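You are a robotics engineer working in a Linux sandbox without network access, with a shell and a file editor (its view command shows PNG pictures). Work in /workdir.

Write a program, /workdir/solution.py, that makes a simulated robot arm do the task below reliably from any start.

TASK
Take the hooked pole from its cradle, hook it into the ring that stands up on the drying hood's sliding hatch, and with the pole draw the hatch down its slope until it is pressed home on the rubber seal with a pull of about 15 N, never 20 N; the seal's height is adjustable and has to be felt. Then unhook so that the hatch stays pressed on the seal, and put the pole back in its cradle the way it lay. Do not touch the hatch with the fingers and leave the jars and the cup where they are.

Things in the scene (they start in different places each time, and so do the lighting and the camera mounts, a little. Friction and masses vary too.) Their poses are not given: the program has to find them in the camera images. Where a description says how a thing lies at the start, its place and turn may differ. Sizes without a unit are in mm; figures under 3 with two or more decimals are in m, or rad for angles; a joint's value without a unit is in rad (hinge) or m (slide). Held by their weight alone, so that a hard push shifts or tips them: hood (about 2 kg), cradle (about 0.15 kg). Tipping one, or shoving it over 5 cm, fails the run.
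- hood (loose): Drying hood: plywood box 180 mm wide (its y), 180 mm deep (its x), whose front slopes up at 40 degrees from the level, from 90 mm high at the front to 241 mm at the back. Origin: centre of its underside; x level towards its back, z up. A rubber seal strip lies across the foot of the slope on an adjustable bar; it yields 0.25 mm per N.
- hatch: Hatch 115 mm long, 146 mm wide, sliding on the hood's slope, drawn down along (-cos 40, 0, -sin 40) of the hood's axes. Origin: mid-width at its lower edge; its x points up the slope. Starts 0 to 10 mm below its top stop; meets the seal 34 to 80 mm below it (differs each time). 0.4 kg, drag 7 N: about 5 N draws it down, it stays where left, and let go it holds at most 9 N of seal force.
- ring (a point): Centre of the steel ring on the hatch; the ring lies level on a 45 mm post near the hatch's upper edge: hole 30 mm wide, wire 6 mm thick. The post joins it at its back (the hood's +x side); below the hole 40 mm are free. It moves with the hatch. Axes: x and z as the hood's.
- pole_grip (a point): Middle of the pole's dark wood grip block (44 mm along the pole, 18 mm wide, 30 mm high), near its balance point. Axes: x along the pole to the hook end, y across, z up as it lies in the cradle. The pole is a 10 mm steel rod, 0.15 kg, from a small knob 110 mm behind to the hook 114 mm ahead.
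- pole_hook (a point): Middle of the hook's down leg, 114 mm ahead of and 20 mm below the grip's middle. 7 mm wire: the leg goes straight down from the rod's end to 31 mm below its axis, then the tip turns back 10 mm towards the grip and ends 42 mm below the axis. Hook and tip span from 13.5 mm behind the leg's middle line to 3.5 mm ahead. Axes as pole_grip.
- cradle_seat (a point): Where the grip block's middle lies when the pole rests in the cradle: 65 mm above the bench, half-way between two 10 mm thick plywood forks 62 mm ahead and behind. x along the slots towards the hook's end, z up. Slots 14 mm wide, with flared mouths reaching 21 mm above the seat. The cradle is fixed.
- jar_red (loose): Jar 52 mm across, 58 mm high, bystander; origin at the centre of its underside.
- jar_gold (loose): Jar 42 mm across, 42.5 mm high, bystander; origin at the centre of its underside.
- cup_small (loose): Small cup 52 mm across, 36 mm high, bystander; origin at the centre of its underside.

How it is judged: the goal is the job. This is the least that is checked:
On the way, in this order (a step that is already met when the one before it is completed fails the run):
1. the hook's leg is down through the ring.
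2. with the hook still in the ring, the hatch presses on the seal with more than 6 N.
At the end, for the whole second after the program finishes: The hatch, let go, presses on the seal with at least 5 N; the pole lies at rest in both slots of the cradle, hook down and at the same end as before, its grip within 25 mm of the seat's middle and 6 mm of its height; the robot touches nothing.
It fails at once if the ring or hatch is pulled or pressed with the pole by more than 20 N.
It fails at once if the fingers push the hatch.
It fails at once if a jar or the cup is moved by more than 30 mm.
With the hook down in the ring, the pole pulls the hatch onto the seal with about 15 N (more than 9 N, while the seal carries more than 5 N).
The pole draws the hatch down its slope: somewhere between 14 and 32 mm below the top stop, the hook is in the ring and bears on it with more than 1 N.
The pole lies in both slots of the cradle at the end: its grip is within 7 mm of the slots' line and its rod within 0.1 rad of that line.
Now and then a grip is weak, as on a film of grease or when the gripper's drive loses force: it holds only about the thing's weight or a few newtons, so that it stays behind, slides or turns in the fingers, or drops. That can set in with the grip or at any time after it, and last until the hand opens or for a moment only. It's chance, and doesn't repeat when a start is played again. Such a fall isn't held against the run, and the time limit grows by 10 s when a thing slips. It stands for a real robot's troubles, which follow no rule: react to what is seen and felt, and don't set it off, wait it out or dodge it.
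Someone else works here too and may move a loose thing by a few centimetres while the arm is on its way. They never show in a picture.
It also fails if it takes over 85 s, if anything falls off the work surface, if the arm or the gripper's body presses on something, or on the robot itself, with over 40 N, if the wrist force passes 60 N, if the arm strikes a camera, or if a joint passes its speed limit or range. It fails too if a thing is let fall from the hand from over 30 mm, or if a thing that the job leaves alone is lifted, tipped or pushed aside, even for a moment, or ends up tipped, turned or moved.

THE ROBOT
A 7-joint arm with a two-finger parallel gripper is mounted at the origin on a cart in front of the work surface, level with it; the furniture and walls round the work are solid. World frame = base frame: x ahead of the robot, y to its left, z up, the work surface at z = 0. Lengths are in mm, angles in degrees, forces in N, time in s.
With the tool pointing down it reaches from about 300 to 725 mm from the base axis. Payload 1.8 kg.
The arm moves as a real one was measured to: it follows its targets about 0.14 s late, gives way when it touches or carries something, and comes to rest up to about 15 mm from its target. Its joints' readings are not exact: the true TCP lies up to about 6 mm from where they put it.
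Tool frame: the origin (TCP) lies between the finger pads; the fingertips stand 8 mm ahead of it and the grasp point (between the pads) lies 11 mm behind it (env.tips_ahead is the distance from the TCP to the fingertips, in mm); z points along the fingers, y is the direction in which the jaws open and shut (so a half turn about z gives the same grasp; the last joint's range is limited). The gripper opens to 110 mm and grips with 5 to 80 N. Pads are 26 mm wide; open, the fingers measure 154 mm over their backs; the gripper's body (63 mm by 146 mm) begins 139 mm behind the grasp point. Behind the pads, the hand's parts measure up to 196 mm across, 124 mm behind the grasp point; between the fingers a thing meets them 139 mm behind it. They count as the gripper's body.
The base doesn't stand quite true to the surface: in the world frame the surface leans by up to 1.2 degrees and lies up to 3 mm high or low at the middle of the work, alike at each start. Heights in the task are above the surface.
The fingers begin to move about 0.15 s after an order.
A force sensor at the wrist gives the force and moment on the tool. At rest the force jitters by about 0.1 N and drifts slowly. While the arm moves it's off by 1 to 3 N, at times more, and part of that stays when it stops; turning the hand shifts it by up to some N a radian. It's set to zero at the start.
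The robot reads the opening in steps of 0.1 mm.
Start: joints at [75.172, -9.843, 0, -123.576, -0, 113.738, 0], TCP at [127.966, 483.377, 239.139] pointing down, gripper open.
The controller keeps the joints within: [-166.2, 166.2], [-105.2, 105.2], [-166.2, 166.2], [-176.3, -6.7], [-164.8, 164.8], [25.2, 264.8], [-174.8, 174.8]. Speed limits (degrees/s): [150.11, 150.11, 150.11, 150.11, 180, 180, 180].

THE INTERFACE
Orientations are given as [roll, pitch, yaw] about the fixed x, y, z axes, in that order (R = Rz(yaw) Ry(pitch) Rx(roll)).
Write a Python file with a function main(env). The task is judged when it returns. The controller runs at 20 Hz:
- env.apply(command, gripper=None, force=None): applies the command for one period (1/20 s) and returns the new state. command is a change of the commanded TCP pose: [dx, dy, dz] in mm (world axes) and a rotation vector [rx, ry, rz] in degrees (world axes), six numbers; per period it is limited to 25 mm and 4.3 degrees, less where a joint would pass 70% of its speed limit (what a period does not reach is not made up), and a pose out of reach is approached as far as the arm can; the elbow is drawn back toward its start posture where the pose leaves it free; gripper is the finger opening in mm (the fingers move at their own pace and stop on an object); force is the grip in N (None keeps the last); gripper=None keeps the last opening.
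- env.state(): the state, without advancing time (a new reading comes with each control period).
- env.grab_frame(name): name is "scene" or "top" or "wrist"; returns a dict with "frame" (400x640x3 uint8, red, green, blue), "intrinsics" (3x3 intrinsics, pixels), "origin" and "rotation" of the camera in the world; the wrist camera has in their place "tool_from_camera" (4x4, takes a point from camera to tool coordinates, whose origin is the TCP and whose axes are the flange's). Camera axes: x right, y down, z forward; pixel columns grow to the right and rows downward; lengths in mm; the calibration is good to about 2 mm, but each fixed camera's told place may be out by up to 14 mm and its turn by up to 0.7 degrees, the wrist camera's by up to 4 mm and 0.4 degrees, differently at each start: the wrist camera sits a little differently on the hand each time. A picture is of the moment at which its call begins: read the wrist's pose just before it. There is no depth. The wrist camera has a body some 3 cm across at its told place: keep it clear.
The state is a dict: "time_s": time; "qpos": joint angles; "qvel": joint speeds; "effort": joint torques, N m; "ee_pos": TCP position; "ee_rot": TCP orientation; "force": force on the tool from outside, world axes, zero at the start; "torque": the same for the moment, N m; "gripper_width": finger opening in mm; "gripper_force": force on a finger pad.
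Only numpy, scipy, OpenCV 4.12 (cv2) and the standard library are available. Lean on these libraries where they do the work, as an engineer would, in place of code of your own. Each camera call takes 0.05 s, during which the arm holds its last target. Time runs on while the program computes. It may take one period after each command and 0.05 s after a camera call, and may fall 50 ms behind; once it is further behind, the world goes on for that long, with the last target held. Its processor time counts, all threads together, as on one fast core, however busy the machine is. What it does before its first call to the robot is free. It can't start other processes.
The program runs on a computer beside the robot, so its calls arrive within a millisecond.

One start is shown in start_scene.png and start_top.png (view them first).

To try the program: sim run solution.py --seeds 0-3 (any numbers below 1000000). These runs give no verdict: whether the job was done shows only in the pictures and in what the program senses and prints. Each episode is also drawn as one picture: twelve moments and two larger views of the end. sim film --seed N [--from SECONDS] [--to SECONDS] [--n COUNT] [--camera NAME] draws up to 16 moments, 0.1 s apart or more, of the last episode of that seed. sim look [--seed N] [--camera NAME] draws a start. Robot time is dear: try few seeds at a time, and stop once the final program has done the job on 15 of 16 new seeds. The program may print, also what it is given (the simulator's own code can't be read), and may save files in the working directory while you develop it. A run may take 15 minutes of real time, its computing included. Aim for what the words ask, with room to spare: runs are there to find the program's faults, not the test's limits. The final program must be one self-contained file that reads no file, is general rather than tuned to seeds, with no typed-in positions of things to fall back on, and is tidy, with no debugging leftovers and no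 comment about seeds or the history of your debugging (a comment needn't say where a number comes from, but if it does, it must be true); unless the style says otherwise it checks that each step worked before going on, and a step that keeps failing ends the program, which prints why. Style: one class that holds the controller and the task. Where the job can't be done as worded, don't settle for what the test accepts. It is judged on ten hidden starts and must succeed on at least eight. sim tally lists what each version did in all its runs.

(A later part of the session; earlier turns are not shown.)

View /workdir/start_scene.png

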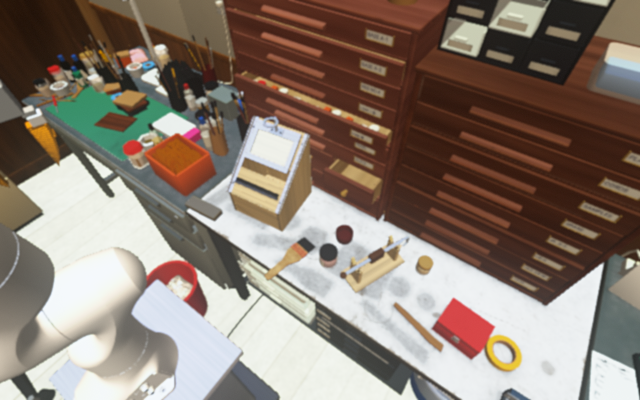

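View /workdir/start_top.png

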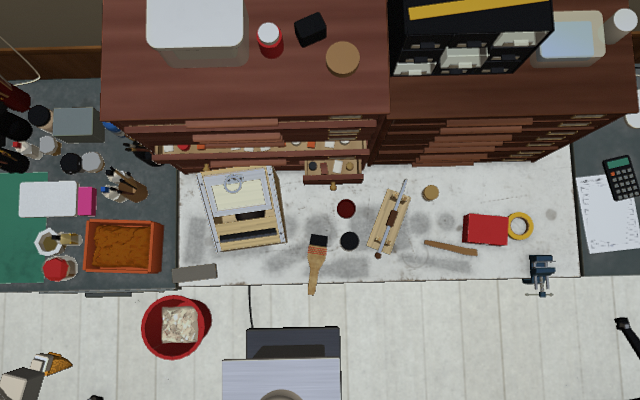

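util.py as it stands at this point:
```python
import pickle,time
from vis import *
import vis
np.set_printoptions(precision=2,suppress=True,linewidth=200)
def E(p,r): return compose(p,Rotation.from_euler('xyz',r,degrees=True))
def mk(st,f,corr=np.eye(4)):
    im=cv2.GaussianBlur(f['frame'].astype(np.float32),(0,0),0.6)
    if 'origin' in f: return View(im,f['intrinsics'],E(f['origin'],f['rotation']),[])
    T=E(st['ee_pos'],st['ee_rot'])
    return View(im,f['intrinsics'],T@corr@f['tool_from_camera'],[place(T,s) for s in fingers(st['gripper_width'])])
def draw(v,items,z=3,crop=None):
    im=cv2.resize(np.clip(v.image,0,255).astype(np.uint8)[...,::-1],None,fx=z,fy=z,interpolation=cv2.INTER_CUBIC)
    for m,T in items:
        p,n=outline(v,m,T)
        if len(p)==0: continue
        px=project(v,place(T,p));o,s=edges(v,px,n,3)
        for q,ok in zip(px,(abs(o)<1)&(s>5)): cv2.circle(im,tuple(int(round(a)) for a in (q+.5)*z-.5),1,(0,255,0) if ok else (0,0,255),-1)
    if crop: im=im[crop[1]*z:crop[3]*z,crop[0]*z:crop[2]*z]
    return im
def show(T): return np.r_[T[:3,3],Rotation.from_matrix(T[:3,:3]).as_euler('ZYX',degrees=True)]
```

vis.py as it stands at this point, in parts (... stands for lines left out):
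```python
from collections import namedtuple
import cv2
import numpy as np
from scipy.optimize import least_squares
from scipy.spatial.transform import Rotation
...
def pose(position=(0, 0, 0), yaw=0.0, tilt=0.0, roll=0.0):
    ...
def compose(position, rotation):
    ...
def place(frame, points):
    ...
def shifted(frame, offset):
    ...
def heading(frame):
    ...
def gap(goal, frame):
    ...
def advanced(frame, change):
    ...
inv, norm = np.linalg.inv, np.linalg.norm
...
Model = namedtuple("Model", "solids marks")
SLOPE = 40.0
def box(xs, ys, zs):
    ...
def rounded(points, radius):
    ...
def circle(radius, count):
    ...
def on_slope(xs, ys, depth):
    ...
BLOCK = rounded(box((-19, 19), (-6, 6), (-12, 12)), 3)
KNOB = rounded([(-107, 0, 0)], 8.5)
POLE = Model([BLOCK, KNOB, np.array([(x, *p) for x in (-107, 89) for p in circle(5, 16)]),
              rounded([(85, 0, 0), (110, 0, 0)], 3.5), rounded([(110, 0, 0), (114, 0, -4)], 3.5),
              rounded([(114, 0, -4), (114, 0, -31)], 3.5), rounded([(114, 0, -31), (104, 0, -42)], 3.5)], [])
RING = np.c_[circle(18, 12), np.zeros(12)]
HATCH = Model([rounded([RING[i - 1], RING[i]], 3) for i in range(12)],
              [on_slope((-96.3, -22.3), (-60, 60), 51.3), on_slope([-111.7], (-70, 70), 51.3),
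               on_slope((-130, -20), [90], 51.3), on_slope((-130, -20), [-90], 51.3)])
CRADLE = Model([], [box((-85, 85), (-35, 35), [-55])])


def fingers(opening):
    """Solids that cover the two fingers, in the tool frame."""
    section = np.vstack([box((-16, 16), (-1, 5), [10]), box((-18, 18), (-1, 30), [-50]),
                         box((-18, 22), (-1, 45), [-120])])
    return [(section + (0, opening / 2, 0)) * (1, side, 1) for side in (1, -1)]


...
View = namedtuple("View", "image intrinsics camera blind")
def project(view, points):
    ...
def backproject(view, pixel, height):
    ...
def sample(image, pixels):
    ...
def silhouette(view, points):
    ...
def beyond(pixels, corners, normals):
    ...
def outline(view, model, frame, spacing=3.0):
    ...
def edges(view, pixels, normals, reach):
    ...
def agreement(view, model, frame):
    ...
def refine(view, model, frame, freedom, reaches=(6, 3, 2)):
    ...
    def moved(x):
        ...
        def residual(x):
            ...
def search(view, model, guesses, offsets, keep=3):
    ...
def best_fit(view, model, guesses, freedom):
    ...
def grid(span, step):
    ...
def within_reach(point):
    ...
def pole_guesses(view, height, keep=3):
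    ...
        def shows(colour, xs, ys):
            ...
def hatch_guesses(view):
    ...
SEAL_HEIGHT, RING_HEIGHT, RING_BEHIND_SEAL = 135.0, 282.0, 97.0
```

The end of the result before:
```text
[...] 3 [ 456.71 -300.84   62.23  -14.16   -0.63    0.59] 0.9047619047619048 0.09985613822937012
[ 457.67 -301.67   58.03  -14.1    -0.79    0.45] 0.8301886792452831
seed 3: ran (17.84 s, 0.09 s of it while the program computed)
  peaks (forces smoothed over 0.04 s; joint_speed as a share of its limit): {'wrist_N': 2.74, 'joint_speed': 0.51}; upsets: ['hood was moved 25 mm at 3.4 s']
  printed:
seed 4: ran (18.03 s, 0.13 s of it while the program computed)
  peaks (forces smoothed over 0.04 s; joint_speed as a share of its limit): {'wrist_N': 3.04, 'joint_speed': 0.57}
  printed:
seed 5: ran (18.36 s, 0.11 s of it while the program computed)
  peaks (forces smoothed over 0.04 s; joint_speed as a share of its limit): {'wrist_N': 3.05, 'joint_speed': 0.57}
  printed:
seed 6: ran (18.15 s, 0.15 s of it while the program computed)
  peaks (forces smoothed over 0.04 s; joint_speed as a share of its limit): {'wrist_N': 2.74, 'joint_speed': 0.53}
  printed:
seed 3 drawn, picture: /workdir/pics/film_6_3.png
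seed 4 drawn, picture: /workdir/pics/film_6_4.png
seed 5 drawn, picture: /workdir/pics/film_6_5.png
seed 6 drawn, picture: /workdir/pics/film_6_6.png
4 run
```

```bash
cd /workdir; cat > cal.py <<'E'
from util import *
import glob,sys
D=[pickle.load(open(f,'rb')) for f in sorted(glob.glob('d/p2_*.pkl'))]
def tw(x): return compose(x[:3],Rotation.from_rotvec(x[3:6],degrees=True))
def hatch(q):
    return Model([rounded([RING[i - 1]*q[8]/18, RING[i]*q[8]/18], q[9]) for i in range(12)],[on_slope((q[0],q[1]),(-q[2],q[2]),q[3]),on_slope([q[4]],(-70,70),q[5]),on_slope((-130,-20),[q[6]],q[7]),on_slope((-130,-20),[-q[6]],q[7])])
def pole(q):
    return Model([rounded(box((-22+q[8],22-q[8]),(-9+q[8],9-q[8]),(q[9]-15+q[8],q[9]+15-q[8])),q[8]),rounded([(q[0],0,0)],q[1]),np.array([(x, *p) for x in (-107, q[2]) for p in circle(q[10], 16)]),
      rounded([(85,0,0),(114-q[3],0,0)],3.5),rounded([(114-q[3],0,0),(114,0,-q[3])],3.5),rounded([(114,0,-q[3]),(114,0,-31)],3.5),rounded([(114,0,-31),(104,0,-q[4])],3.5)],[box((-q[5],q[5]),(-q[6],q[6]),[q[7]])])
def outline_idx(view,model,frame):
    # returns (part, i, j, share, normal)
    p,n=outline(view,model,frame,4.)
    allp=np.vstack(model.solids+model.marks);res=[];off=0;segs=[]
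    for part in model.solids+model.marks:
        o=silhouette(view,place(frame,part))[0];segs+= list(zip(o+off,np.roll(o,-1)+off));off+=len(part)
    segs=np.array(segs);A=allp[segs[:,0]];B=allp[segs[:,1]];d=B-A
    t=np.clip(((p[:,None]-A)*d).sum(2)/((d*d).sum(1)+1e-9),0,1);e=norm(A+t[...,None]*d-p[:,None],axis=2);k=e.argmin(1)
    return segs[k],t[np.arange(len(p)),k][:,None],n
def run(tag,mod,q0,sq):
    obs=[];X0=[]
    for P,H,fr in D:
        vs=[mk(s,f) for t,s,f in fr if t==tag];Ts=[]
        for v in vs:
            if tag=='ring': T,a=best_fit(v,HATCH,search(v,HATCH,[H@pose(yaw=y) for y in (-4,0,4)],grid(48,3),2),(10,10,10,1,1,4))
            else: T,a=best_fit(v,POLE,pole_guesses(v,65),(10,10,10,3,1,4))
            print(show(T),a);Ts.append(T)
        obs.append((vs,Ts))
    nq=len(q0);nv=len(obs[0][0]);per=12+6*nv+4
    x=np.zeros(nq+1+per*len(obs));q0=np.array(q0,float);sq=np.array(sq,float)
    def un(x):
        q=q0+x[:nq]*sq;out=[]
        for i,(vs,Ts) in enumerate(obs):
            y=x[nq+1+per*i:][:per]
            for j,v in enumerate(vs):
                T=Ts[0]@tw(y[:6]*[10,10,10,3,3,3]);c=v.camera@tw(y[6:12]*[2,2,2,.25,.25,.25])
                T=T@tw(y[12+6*j:][:6]*[1,1,1,.2,.2,.2])
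                out.append((v._replace(camera=c),T,y[-4:]))
        return q,x[nq]*.02,out
    def pr(v,P,k,y):
        px=project(v,P);c=v.intrinsics[:2,2];r=(px-c)/v.intrinsics[0,0];return c+(px-c)*(1+k*(r*r).sum(1,keepdims=True))
    for it,reach in enumerate((6,4,3,2,2,2)):
        q,k,out=un(x);m=mod(q);data=[]
        for n_,(v,T,y) in enumerate(out):
            if it==0: v=obs[n_//nv][0][n_%nv];T=obs[n_//nv][1][n_%nv]
            s,t,n=outline_idx(v,m,T);a=np.vstack(m.solids+m.marks);px=pr(v,place(T,a[s[:,0]]*(1-t)+a[s[:,1]]*t),k,y)
            o,st=edges(v,px,n,reach);data.append((s,t,n,px+o[:,None]*n,np.minimum(st/12,1)))
        def res(x):
            q,k,out=un(x);m=mod(q);a=np.vstack(m.solids+m.marks);r=[]
            for (v,T,y),(s,t,n,f,w) in zip(out,data):
                e=((pr(v,place(T,a[s[:,0]]*(1-t)+a[s[:,1]]*t),k,y)-f)*n).sum(1);sc=reach/4
                r.append(w*np.sign(e)*sc*np.sqrt(np.log1p((e/sc)**2)))
            return np.concatenate(r+[x*.6])
        r=least_squares(res,x,max_nfev=8);x=r.x;q,k,out=un(x);print(q,'k1',round(k,4),round(r.cost))
    for v,T,y in out[::nv]: print(show(T))
    ims=[]
    for v,T,y in out[::3][:6]:
        c=project(v,place(T,[[-40,0,-50] if tag=='ring' else [0,0,0]]))[0].astype(int);w=140 if tag=='ring' else 70;x0=np.clip(c[0]-w,0,640-2*w)
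        ims.append(draw(v,[(mod(q),T)],3,(x0,0,x0+2*w,400 if tag=='pole' else 250)))
    cv2.imwrite('m_%s.png'%tag,np.hstack(ims) if tag=='pole' else np.vstack([np.hstack(ims[:3]),np.hstack(ims[3:])]))
if sys.argv[1]=='ring': run('ring',hatch,[-96.3,-22.3,60,51.3,-111.7,51.3,90,51.3,18,3],[3,3,3,4,3,4,3,4,.3,.3])
else: run('pole',pole,[-107,8.5,89,4,42,85,35,-55,3,0,5],[3,1,3,2,2,3,3,4,1,1,.3])
E
export OMP_NUM_THREADS=1; python3 cal.py ring > r.txt & python3 cal.py pole > p.txt; wait; cat r.txt p.txt
```

View /workdir/m_ring.png

View /workdir/m_pole.png

```text
[575.35 127.85 284.65  14.73  -0.51   0.17] 0.8646616541353384
[575.91 128.01 284.29  14.84   0.15   0.22] 0.8409638554216867
[575.04 127.8  284.37  14.83  -0.56   0.24] 0.9282407407407407
[575.44 126.98 284.1   14.84   0.19   0.3 ] 0.8329113924050633
[575.41 128.18 284.27  14.8   -0.44   0.19] 0.91324200913242
[582.5  152.91 286.11  11.12   0.78   1.05] 0.794044665012407
[582.7  151.02 286.    10.61   0.99   0.05] 0.7801932367149759
[581.73 153.5  285.91  11.34   0.98   1.15] 0.7733644859813084
[583.34 151.79 280.13  10.78   1.21   0.52] 0.7487179487179487
[582.16 152.84 286.49  11.38   0.97   1.04] 0.8081264108352144
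[562.57 183.29 281.8    5.     0.62  -0.17] 0.8508557457212714
[562.41 182.92 281.18   5.12   0.8   -0.28] 0.8349753694581281
[562.26 183.65 282.07   5.1    1.03  -0.02] 0.8309178743961353
[561.83 183.01 280.68   5.32   0.84  -0.29] 0.8329113924050633
[562.25 184.2  282.15   6.03   0.78   0.84] 0.788135593220339
[589.45 141.4  282.35   6.39   0.77  -0.06] 0.8229426433915212
[589.4  141.54 282.8    7.02   1.07   0.06] 0.7303921568627451
[588.85 141.27 282.69   6.15   0.88  -0.11] 0.8353221957040573
[589.23 140.66 275.6    7.1    0.41   0.61] 0.6813471502590673
[589.19 141.7  282.45   6.26   0.91  -0.11] 0.8404494382022472
[ -96.87  -24.44   58.89   49.18 -111.61   45.49   87.87   48.5    17.96    3.12] k1 -0.0003 1706
[ -97.    -24.53   59.01   49.15 -111.78   45.33   88.08   48.56   18.14    3.13] k1 0.0017 935
[ -96.66  -24.35   58.9    48.95 -111.5    45.34   88.07   48.76   18.18    3.14] k1 0.0036 666
[ -96.24  -24.11   58.76   48.68 -111.25   45.86   88.     48.81   18.2     3.17] k1 0.0049 372
[ -96.18  -24.13   58.69   48.18 -111.29   45.89   87.88   48.25   18.2     3.21] k1 0.0033 357
[ -96.1   -24.08   58.66   48.13 -111.26   46.15   87.86   48.29   18.2     3.21] k1 0.0043 354
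[568.82 128.67 285.54  14.84  -1.28  -0.19]
[577.99 153.52 288.34  11.6   -0.52   1.06]
[560.02 183.84 285.52   5.18  -0.36  -0.14]
[582.1  141.45 284.4    6.13  -0.49   0.04]
[ 459.75 -327.11   57.63   -4.7    -0.87    0.51] 0.9356435643564357
[ 461.96 -327.47   57.43   -4.56   -0.8     0.2 ] 0.8869565217391304
[ 460.98 -326.2    56.81   -4.66   -0.33    0.4 ] 0.9099099099099099
[ 460.11 -326.84   58.45   -4.65   -0.84    0.37] 0.907258064516129
[ 462.37 -304.77   61.3    13.27   -0.28    0.42] 0.7185929648241206
[ 463.22 -304.69   61.36   13.26    0.26   -0.54] 0.8583690987124464
[ 462.54 -302.59   62.15   13.63   -0.05    0.32] 0.8930232558139535
[ 461.96 -304.73   60.78   13.41    0.12    1.3 ] 0.8791666666666667
[ 477.28 -237.39   63.51   -6.6    -0.76    0.6 ] 0.9554455445544554
[ 477.72 -237.73   62.11   -6.54   -0.25    0.81] 0.8547008547008547
[ 477.89 -235.63   60.22   -6.03    0.88    0.98] 0.7989949748743719
[ 475.79 -237.28   60.55   -6.69    0.11    0.87] 0.8966942148760331
[ 496.1  -355.42   59.49  -20.61   -0.6     0.45] 0.9242424242424242
[ 497.09 -355.77   59.17  -20.52   -0.43    0.62] 0.9008620689655172
[ 496.6  -355.32   59.74  -20.62   -0.54    0.71] 0.8878923766816144
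[ 496.21 -355.08   60.1   -20.56   -0.8     0.41] 0.9180327868852459
[-104.79    9.03   90.4     5.64   37.79   84.99   35.09  -56.42    3.51   -0.32    5.1 ] k1 -0.0148 1097
[-104.38    9.02   89.92    6.27   38.77   85.07   35.12  -56.78    3.68   -0.16    5.1 ] k1 -0.0128 602
[-104.31    9.01   89.86    6.53   39.11   85.13   35.19  -57.02    3.68    0.04    5.1 ] k1 -0.0064 430
[-104.41    9.02   89.84    6.62   39.24   85.2    35.27  -57.28    3.66    0.2     5.11] k1 -0.0026 270
[-104.39    9.02   89.82    6.51   38.96   85.24   35.31  -57.33    3.66    0.25    5.11] k1 -0.0017 268
[-104.26    9.02   89.85    6.61   38.98   85.23   35.31  -57.38    3.66    0.27    5.11] k1 -0.0003 264
[ 461.14 -327.02   60.29   -4.88   -0.66    0.22]
[ 462.26 -304.2    64.08   13.23    2.75    0.24]
[ 477.04 -237.23   65.93   -6.58    0.6     0.61]
[ 494.7  -354.09   62.43  -20.59    0.17    0.6 ]
```

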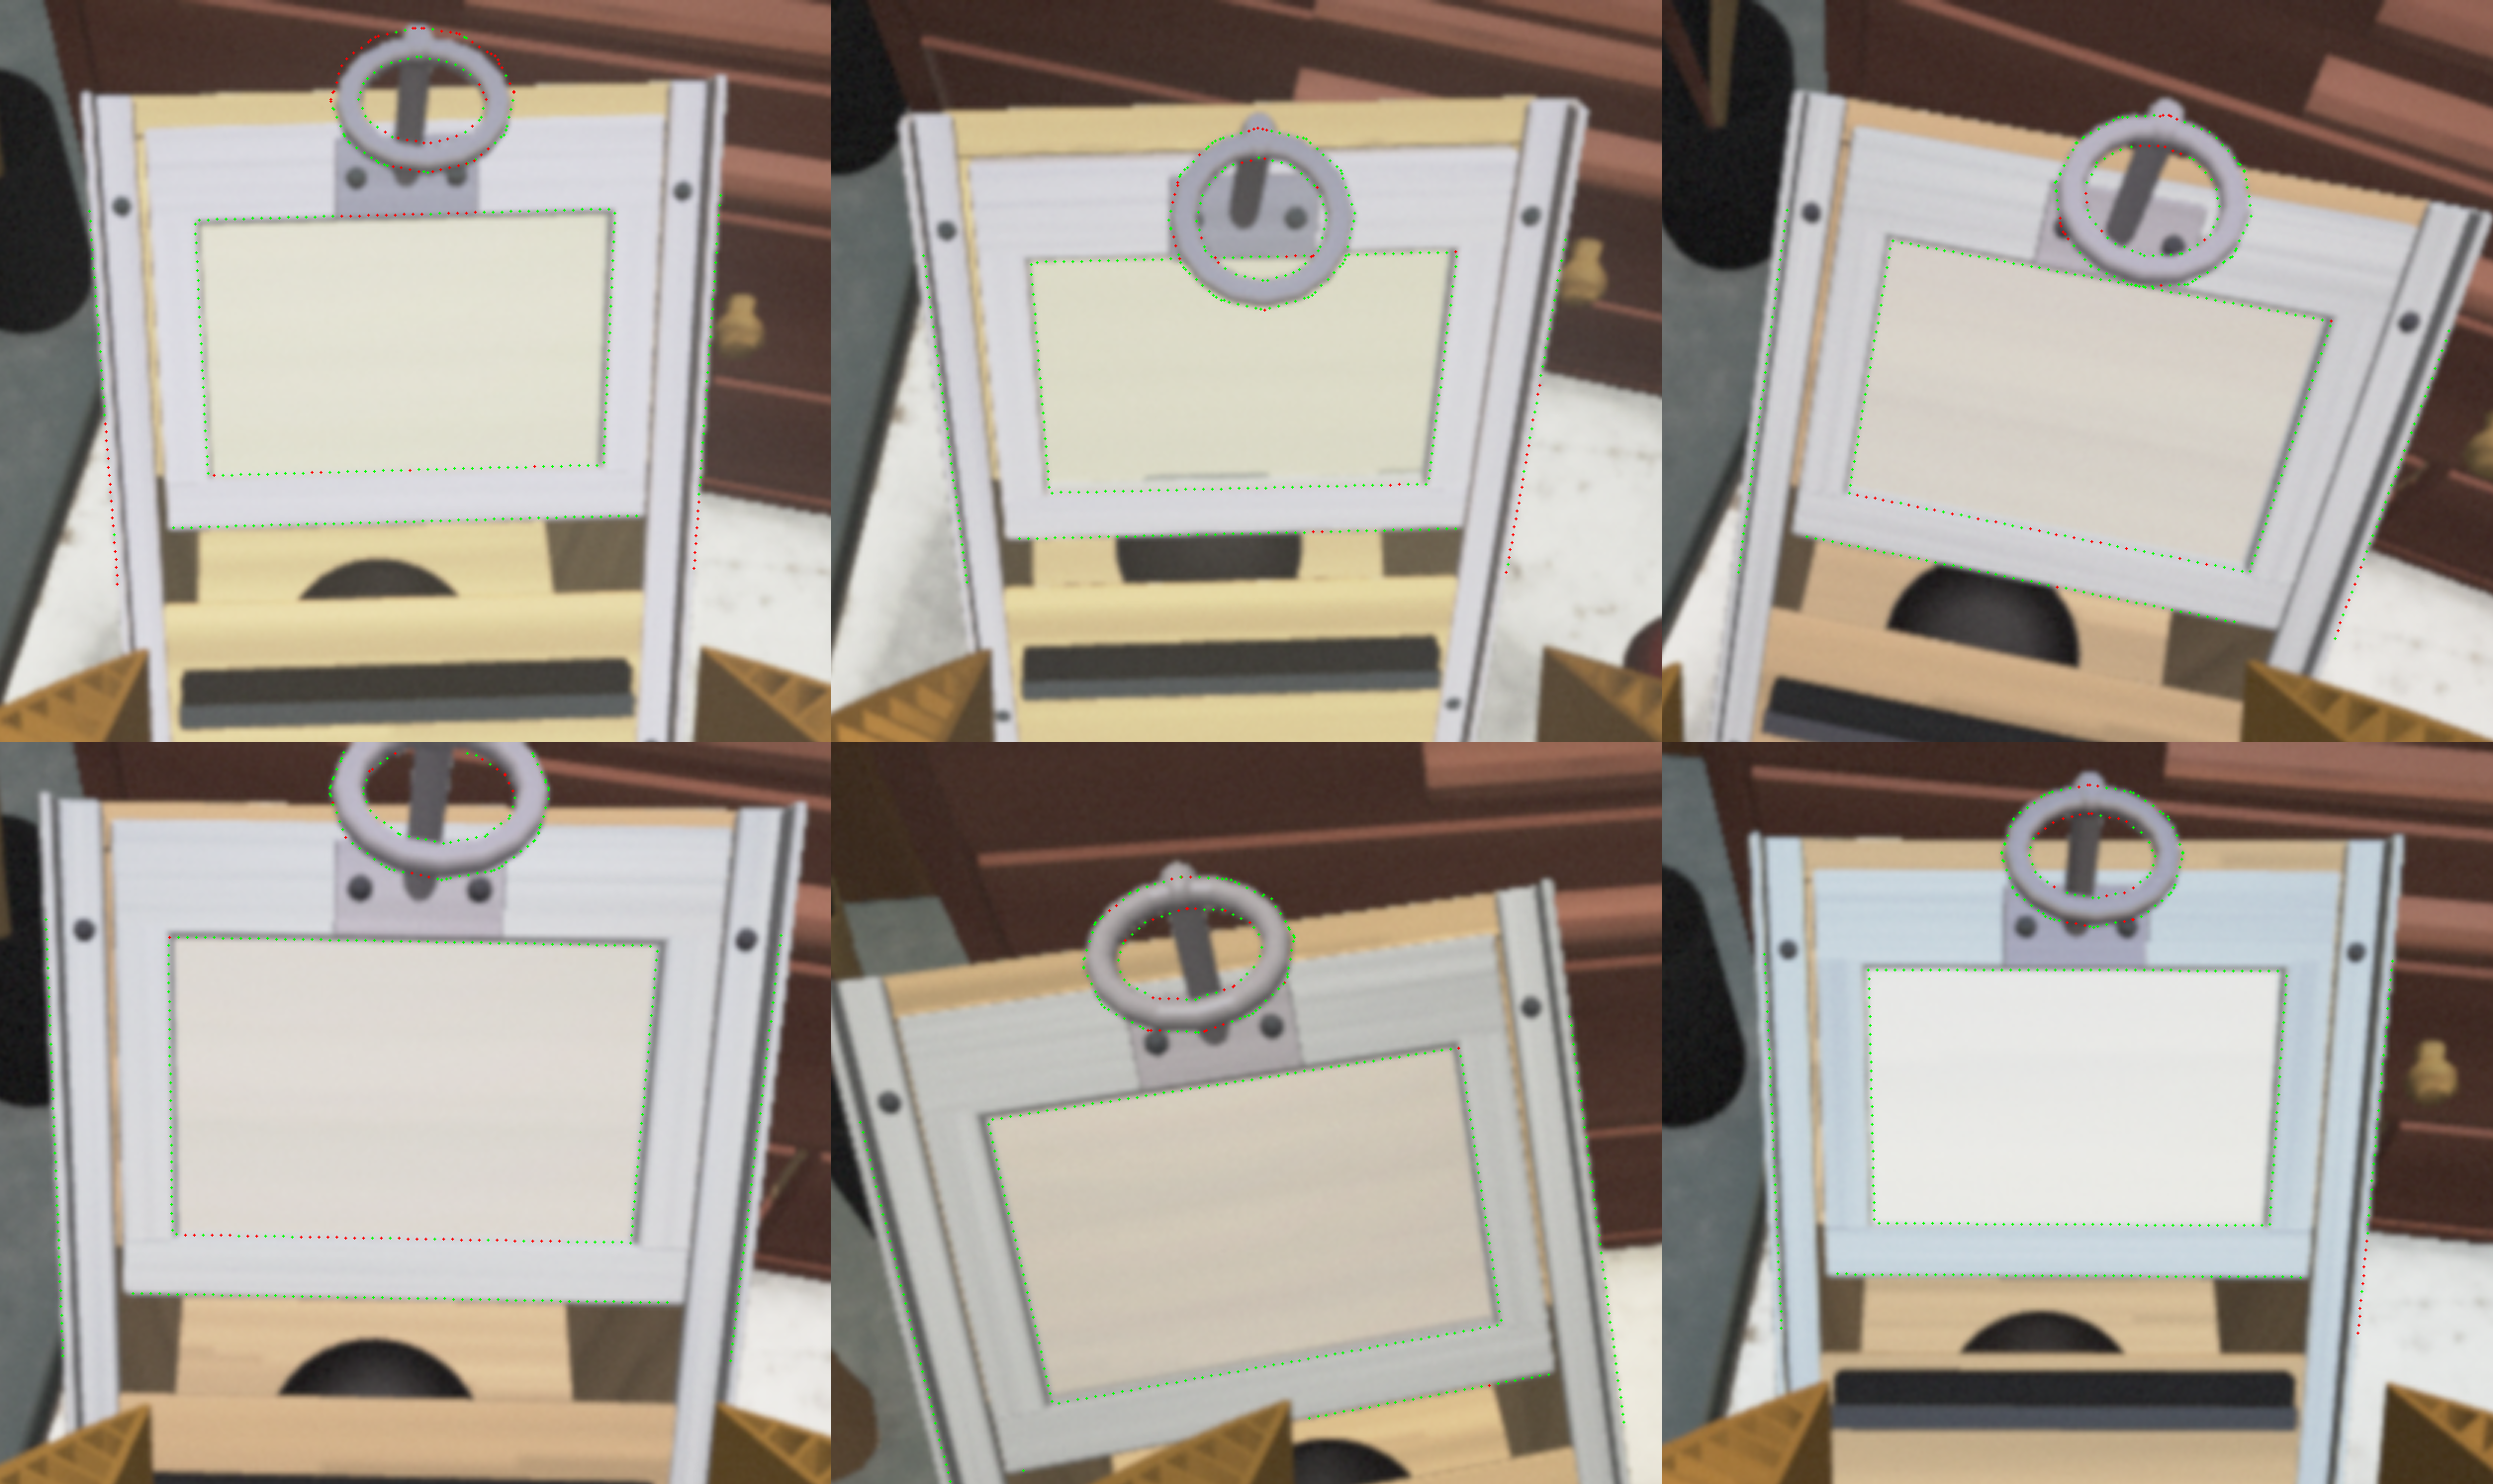

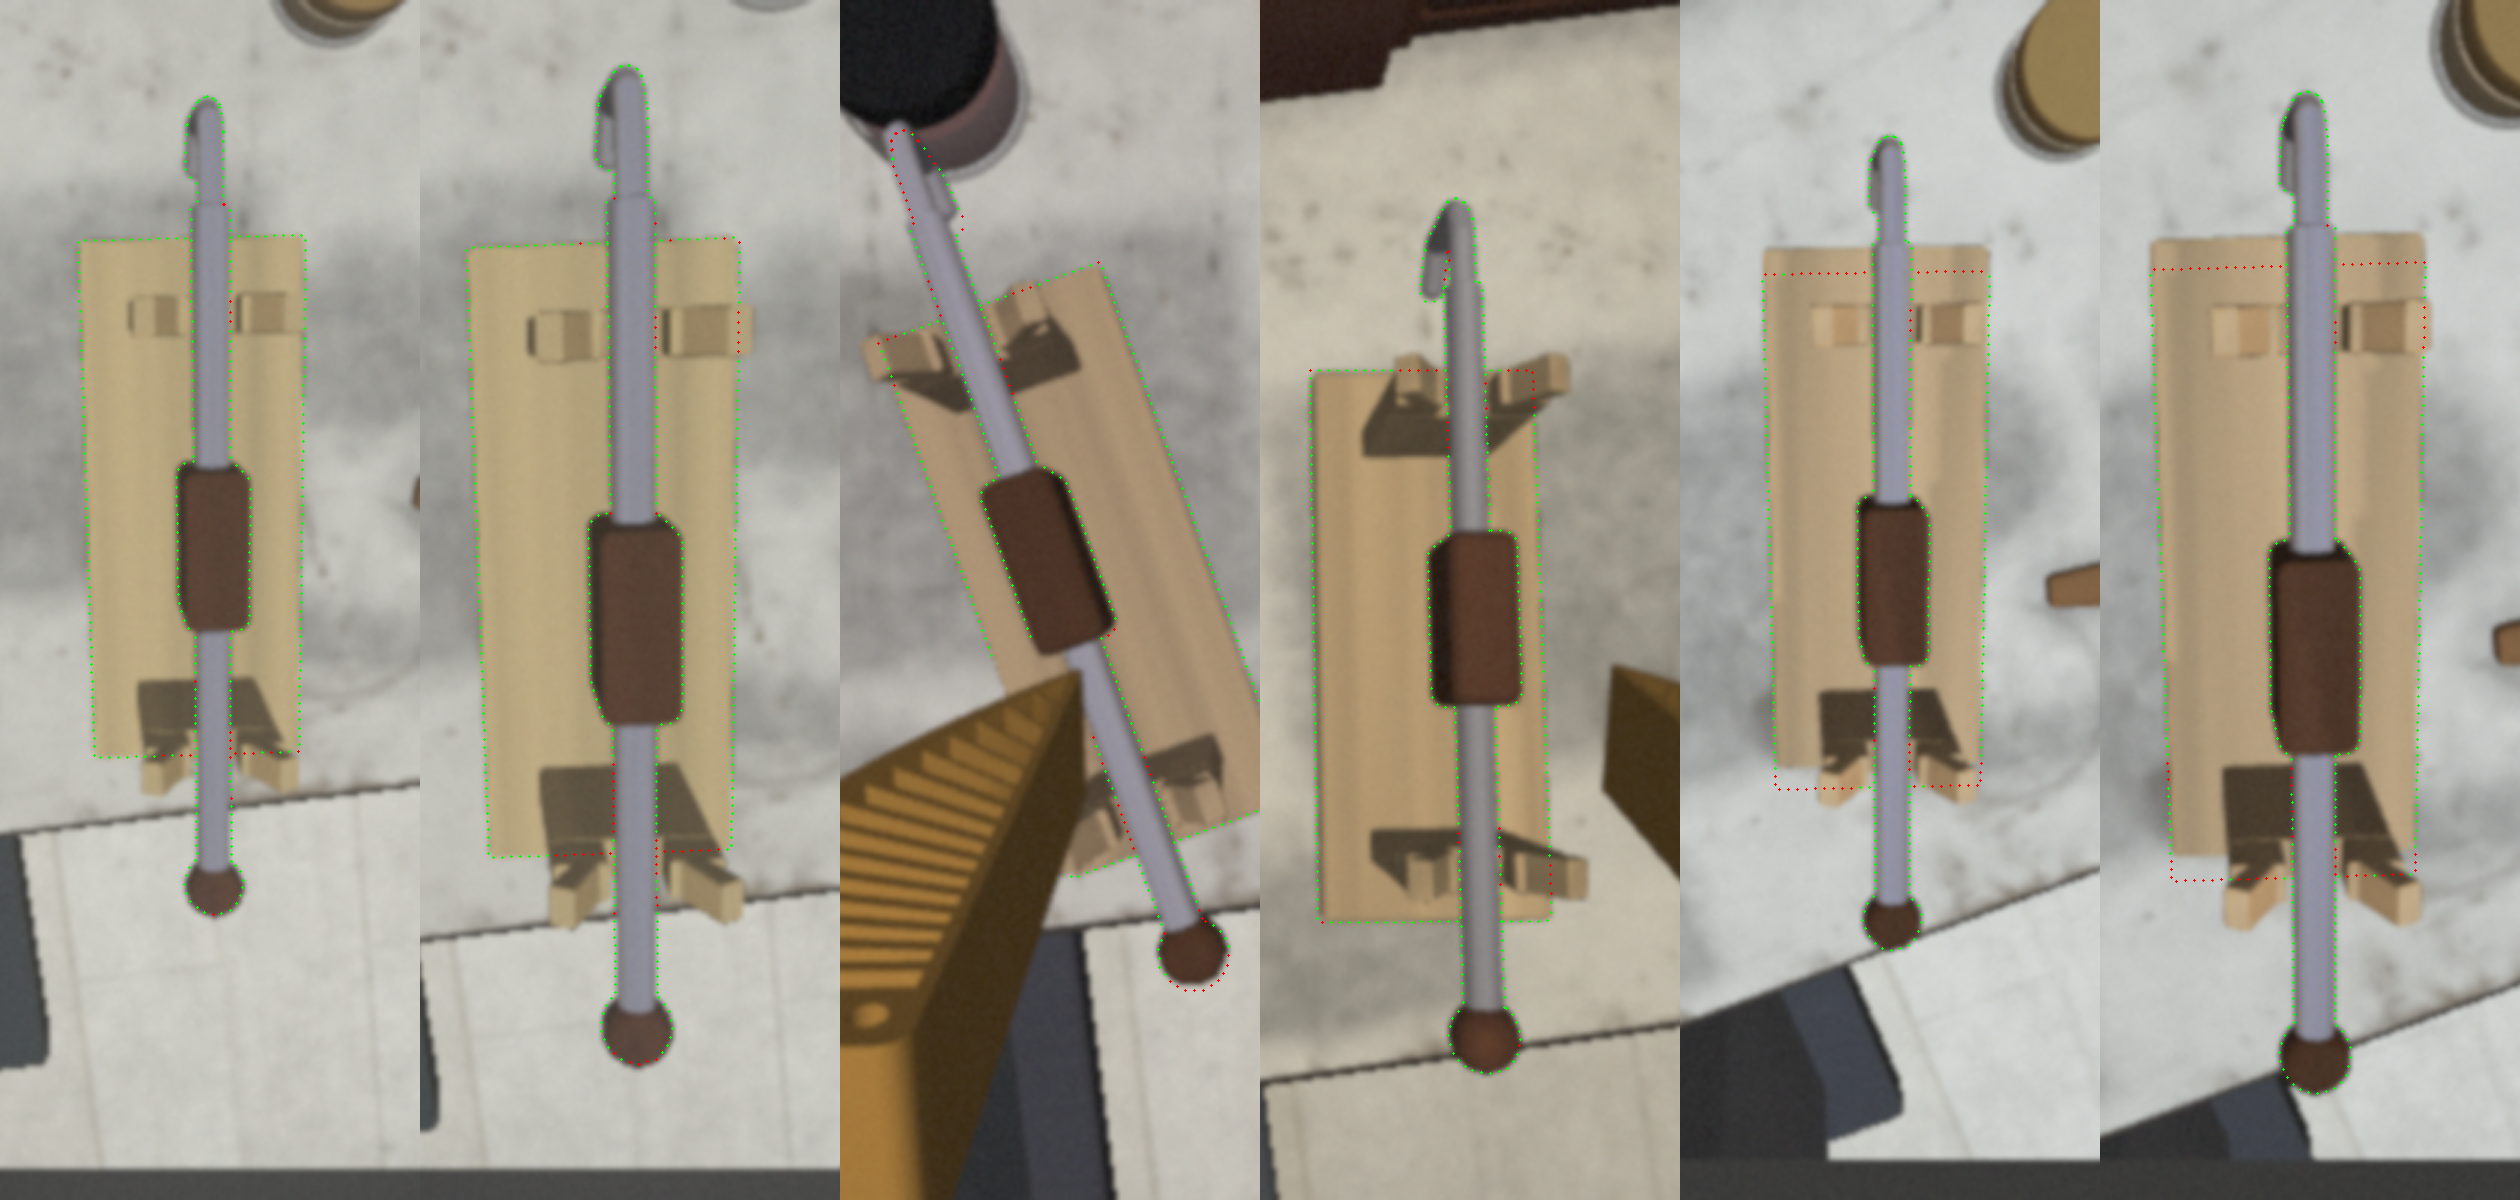

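```bash
cd /workdir; python3 - <<'E'
s=open('/workdir/vis.py').read()
a=s.index('BLOCK =');b=s.index('def fingers')
s=s[:a]+'''POLE = Model([rounded(box((-18.3, 18.3), (-5.3, 5.3), (-11.3, 11.3)), 3.7), rounded([(-104.3, 0, 0)], 9),
              np.array([(x, *p) for x in (-104, 90) for p in circle(5.1, 16)]),
              rounded([(85, 0, 0), (107.5, 0, 0)], 3.5), rounded([(107.5, 0, 0), (114, 0, -6.5)], 3.5),
              rounded([(114, 0, -6.5), (114, 0, -31)], 3.5), rounded([(114, 0, -31), (104, 0, -39)], 3.5)], [])
RING = np.c_[circle(18.2, 12), np.zeros(12)]
HATCH = Model([rounded([RING[i - 1], RING[i]], 3.1) for i in range(12)],
              [on_slope((-96.2, -24.1), (-58.8, 58.8), 48.2), on_slope([-111.3], (-70, 70), 46),
               on_slope([3.7], (25, 70), 46), on_slope([3.7], (-70, -25), 46),
               on_slope((-130, -20), [88], 48.3), on_slope((-130, -20), [-88], 48.3)])
CRADLE = Model([], [box((-85, 85), (-35.2, 35.2), [-57.2])])


def fingertips(opening):
    """The edges that meet at each finger's tip, in the tool frame."""
    lines = [[(13, 0, 8), (-13, 0, 8)], [(-13, 0, 8), (-13, 0, -40)], [(13, 1, 8), (13, 10, -12)]]
    return Model([], [(np.array(line) + (0, opening / 2, 0)) * (1, side, 1) for line in lines for side in (1, -1)])


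'''+s[b:]
open('/workdir/vis.py','w').write(s)
E
cat > t2.py <<'E'
from util import *
import glob
D=[pickle.load(open(f,'rb')) for f in sorted(glob.glob('d/p2_*.pkl'))];out=[]
RO=Model(HATCH.solids,[])
for P,H,fr in D:
    row=[]
    for t,s,f in fr:
        if 'origin' in f: continue
        v=mk(s,f)
        if t=='ring':
            T,a=best_fit(v,HATCH,search(v,HATCH,[H@pose(yaw=y) for y in (-4,0,4)],grid(48,3),2),(10,10,10,1,1,4))
            T2=refine(v,RO,T,(5,5,5,.1,.1,.1),(3,2));print(show(T),round(a,2),show(T2)[:3]-show(T)[:3],round(agreement(v,RO,T2),2))
        if t in('s','f'):
            v=View(v.image,v.intrinsics,f['tool_from_camera'],[]);m=fingertips(s['gripper_width'])
            T=refine(v,m,np.eye(4),(4,4,4,.01,.01,.01),(10,5,2));print('F',show(T)[:3],agreement(v,m,T));row.append(draw(v,[(m,T)],3,(220,210,500,330)))
    out.append(np.hstack(row))
cv2.imwrite('m.png',np.vstack(out))
E
python3 t2.py
```

View /workdir/m.png

```text
F [0.66 0.8  2.47] 0.96
[577.06 128.29 283.26  14.17  -0.12  -0.54] 0.83 [-1.48 -0.33  1.21] 0.74
[580.75 127.87 279.1   15.19   0.92   0.96] 0.84 [-0.11  0.03  0.23] 0.71
[576.59 128.12 283.05  14.23  -0.27  -0.39] 0.86 [-2.07 -0.38  1.79] 0.82
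[576.09 127.24 282.84  15.17  -0.76   1.02] 0.84 [-0.51 -0.09  1.09] 0.84
[576.94 128.42 283.    14.27  -0.33  -0.39] 0.85 [-0.98 -0.17  0.95] 0.81
F [0.53 0.84 3.36] 0.9714285714285714
F [1.51 0.39 0.79] 0.7014925373134329
F [-0.48  1.83 -3.41] 0.9230769230769231
[583.2  153.03 286.18  10.88   0.56   0.39] 0.78 [-6.74 -1.02  6.5 ] 0.77
[582.96 151.28 286.92  11.19   0.06   0.96] 0.84 [-3.53  0.36  4.57] 0.76
[582.44 153.46 285.71  10.99   0.78   0.61] 0.77 [-5.83 -0.76  5.48] 0.8
[582.59 152.72 286.18  10.54   0.25   0.05] 0.77 [-1.29 -0.12  2.54] 0.67
[583.15 152.77 286.01  10.92   0.8    0.57] 0.75 [-4.52 -0.49  4.29] 0.86
F [-0.67  1.95 -2.24] 0.9722222222222222
F [ 0.19  1.51 -4.17] 0.6521739130434783
F [-0.26  0.66 -1.98] 0.961038961038961
[563.37 183.67 282.3    6.24   0.24   0.45] 0.8 [-4.92 -0.88  5.01] 0.8
[560.21 182.66 286.06   5.23  -0.52  -0.2 ] 0.91 [-0.1   0.02  0.19] 0.81
[567.03 185.51 278.75   5.67   0.52   0.62] 0.65 [-8.   -2.26  7.49] 0.8
[562.19 182.79 281.88   5.44  -0.2    0.46] 0.88 [-0.9  -0.4   1.42] 0.64
[562.6  183.58 283.1    3.81  -0.12  -1.11] 0.66 [-3.66 -0.58  3.68] 0.72
F [-0.27  0.78 -0.88] 0.971830985915493
F [-1.03  0.99  0.52] 0.6617647058823529
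F [2.42 1.65 0.52] 0.9066666666666666
[585.87 141.94 286.79   6.15  -0.43  -0.34] 0.82 [-1.58 -0.09  1.51] 0.71
[588.97 141.79 282.55   7.06  -0.16   0.86] 0.87 [-2.82  0.33  3.93] 0.77
[589.43 141.53 282.42   6.9    0.65   0.73] 0.78 [-6.64 -0.25  6.26] 0.82
[587.77 141.03 281.72   6.92  -0.82   0.53] 0.87 [-1.76  0.14  4.08] 0.9
[589.21 141.83 282.99   6.87   0.31   0.8 ] 0.82 [-4.4   0.07  4.19] 0.79
F [2.37 1.79 1.46] 0.9142857142857143
F [ 4.87  0.62 -6.06] 0.7352941176470589
```

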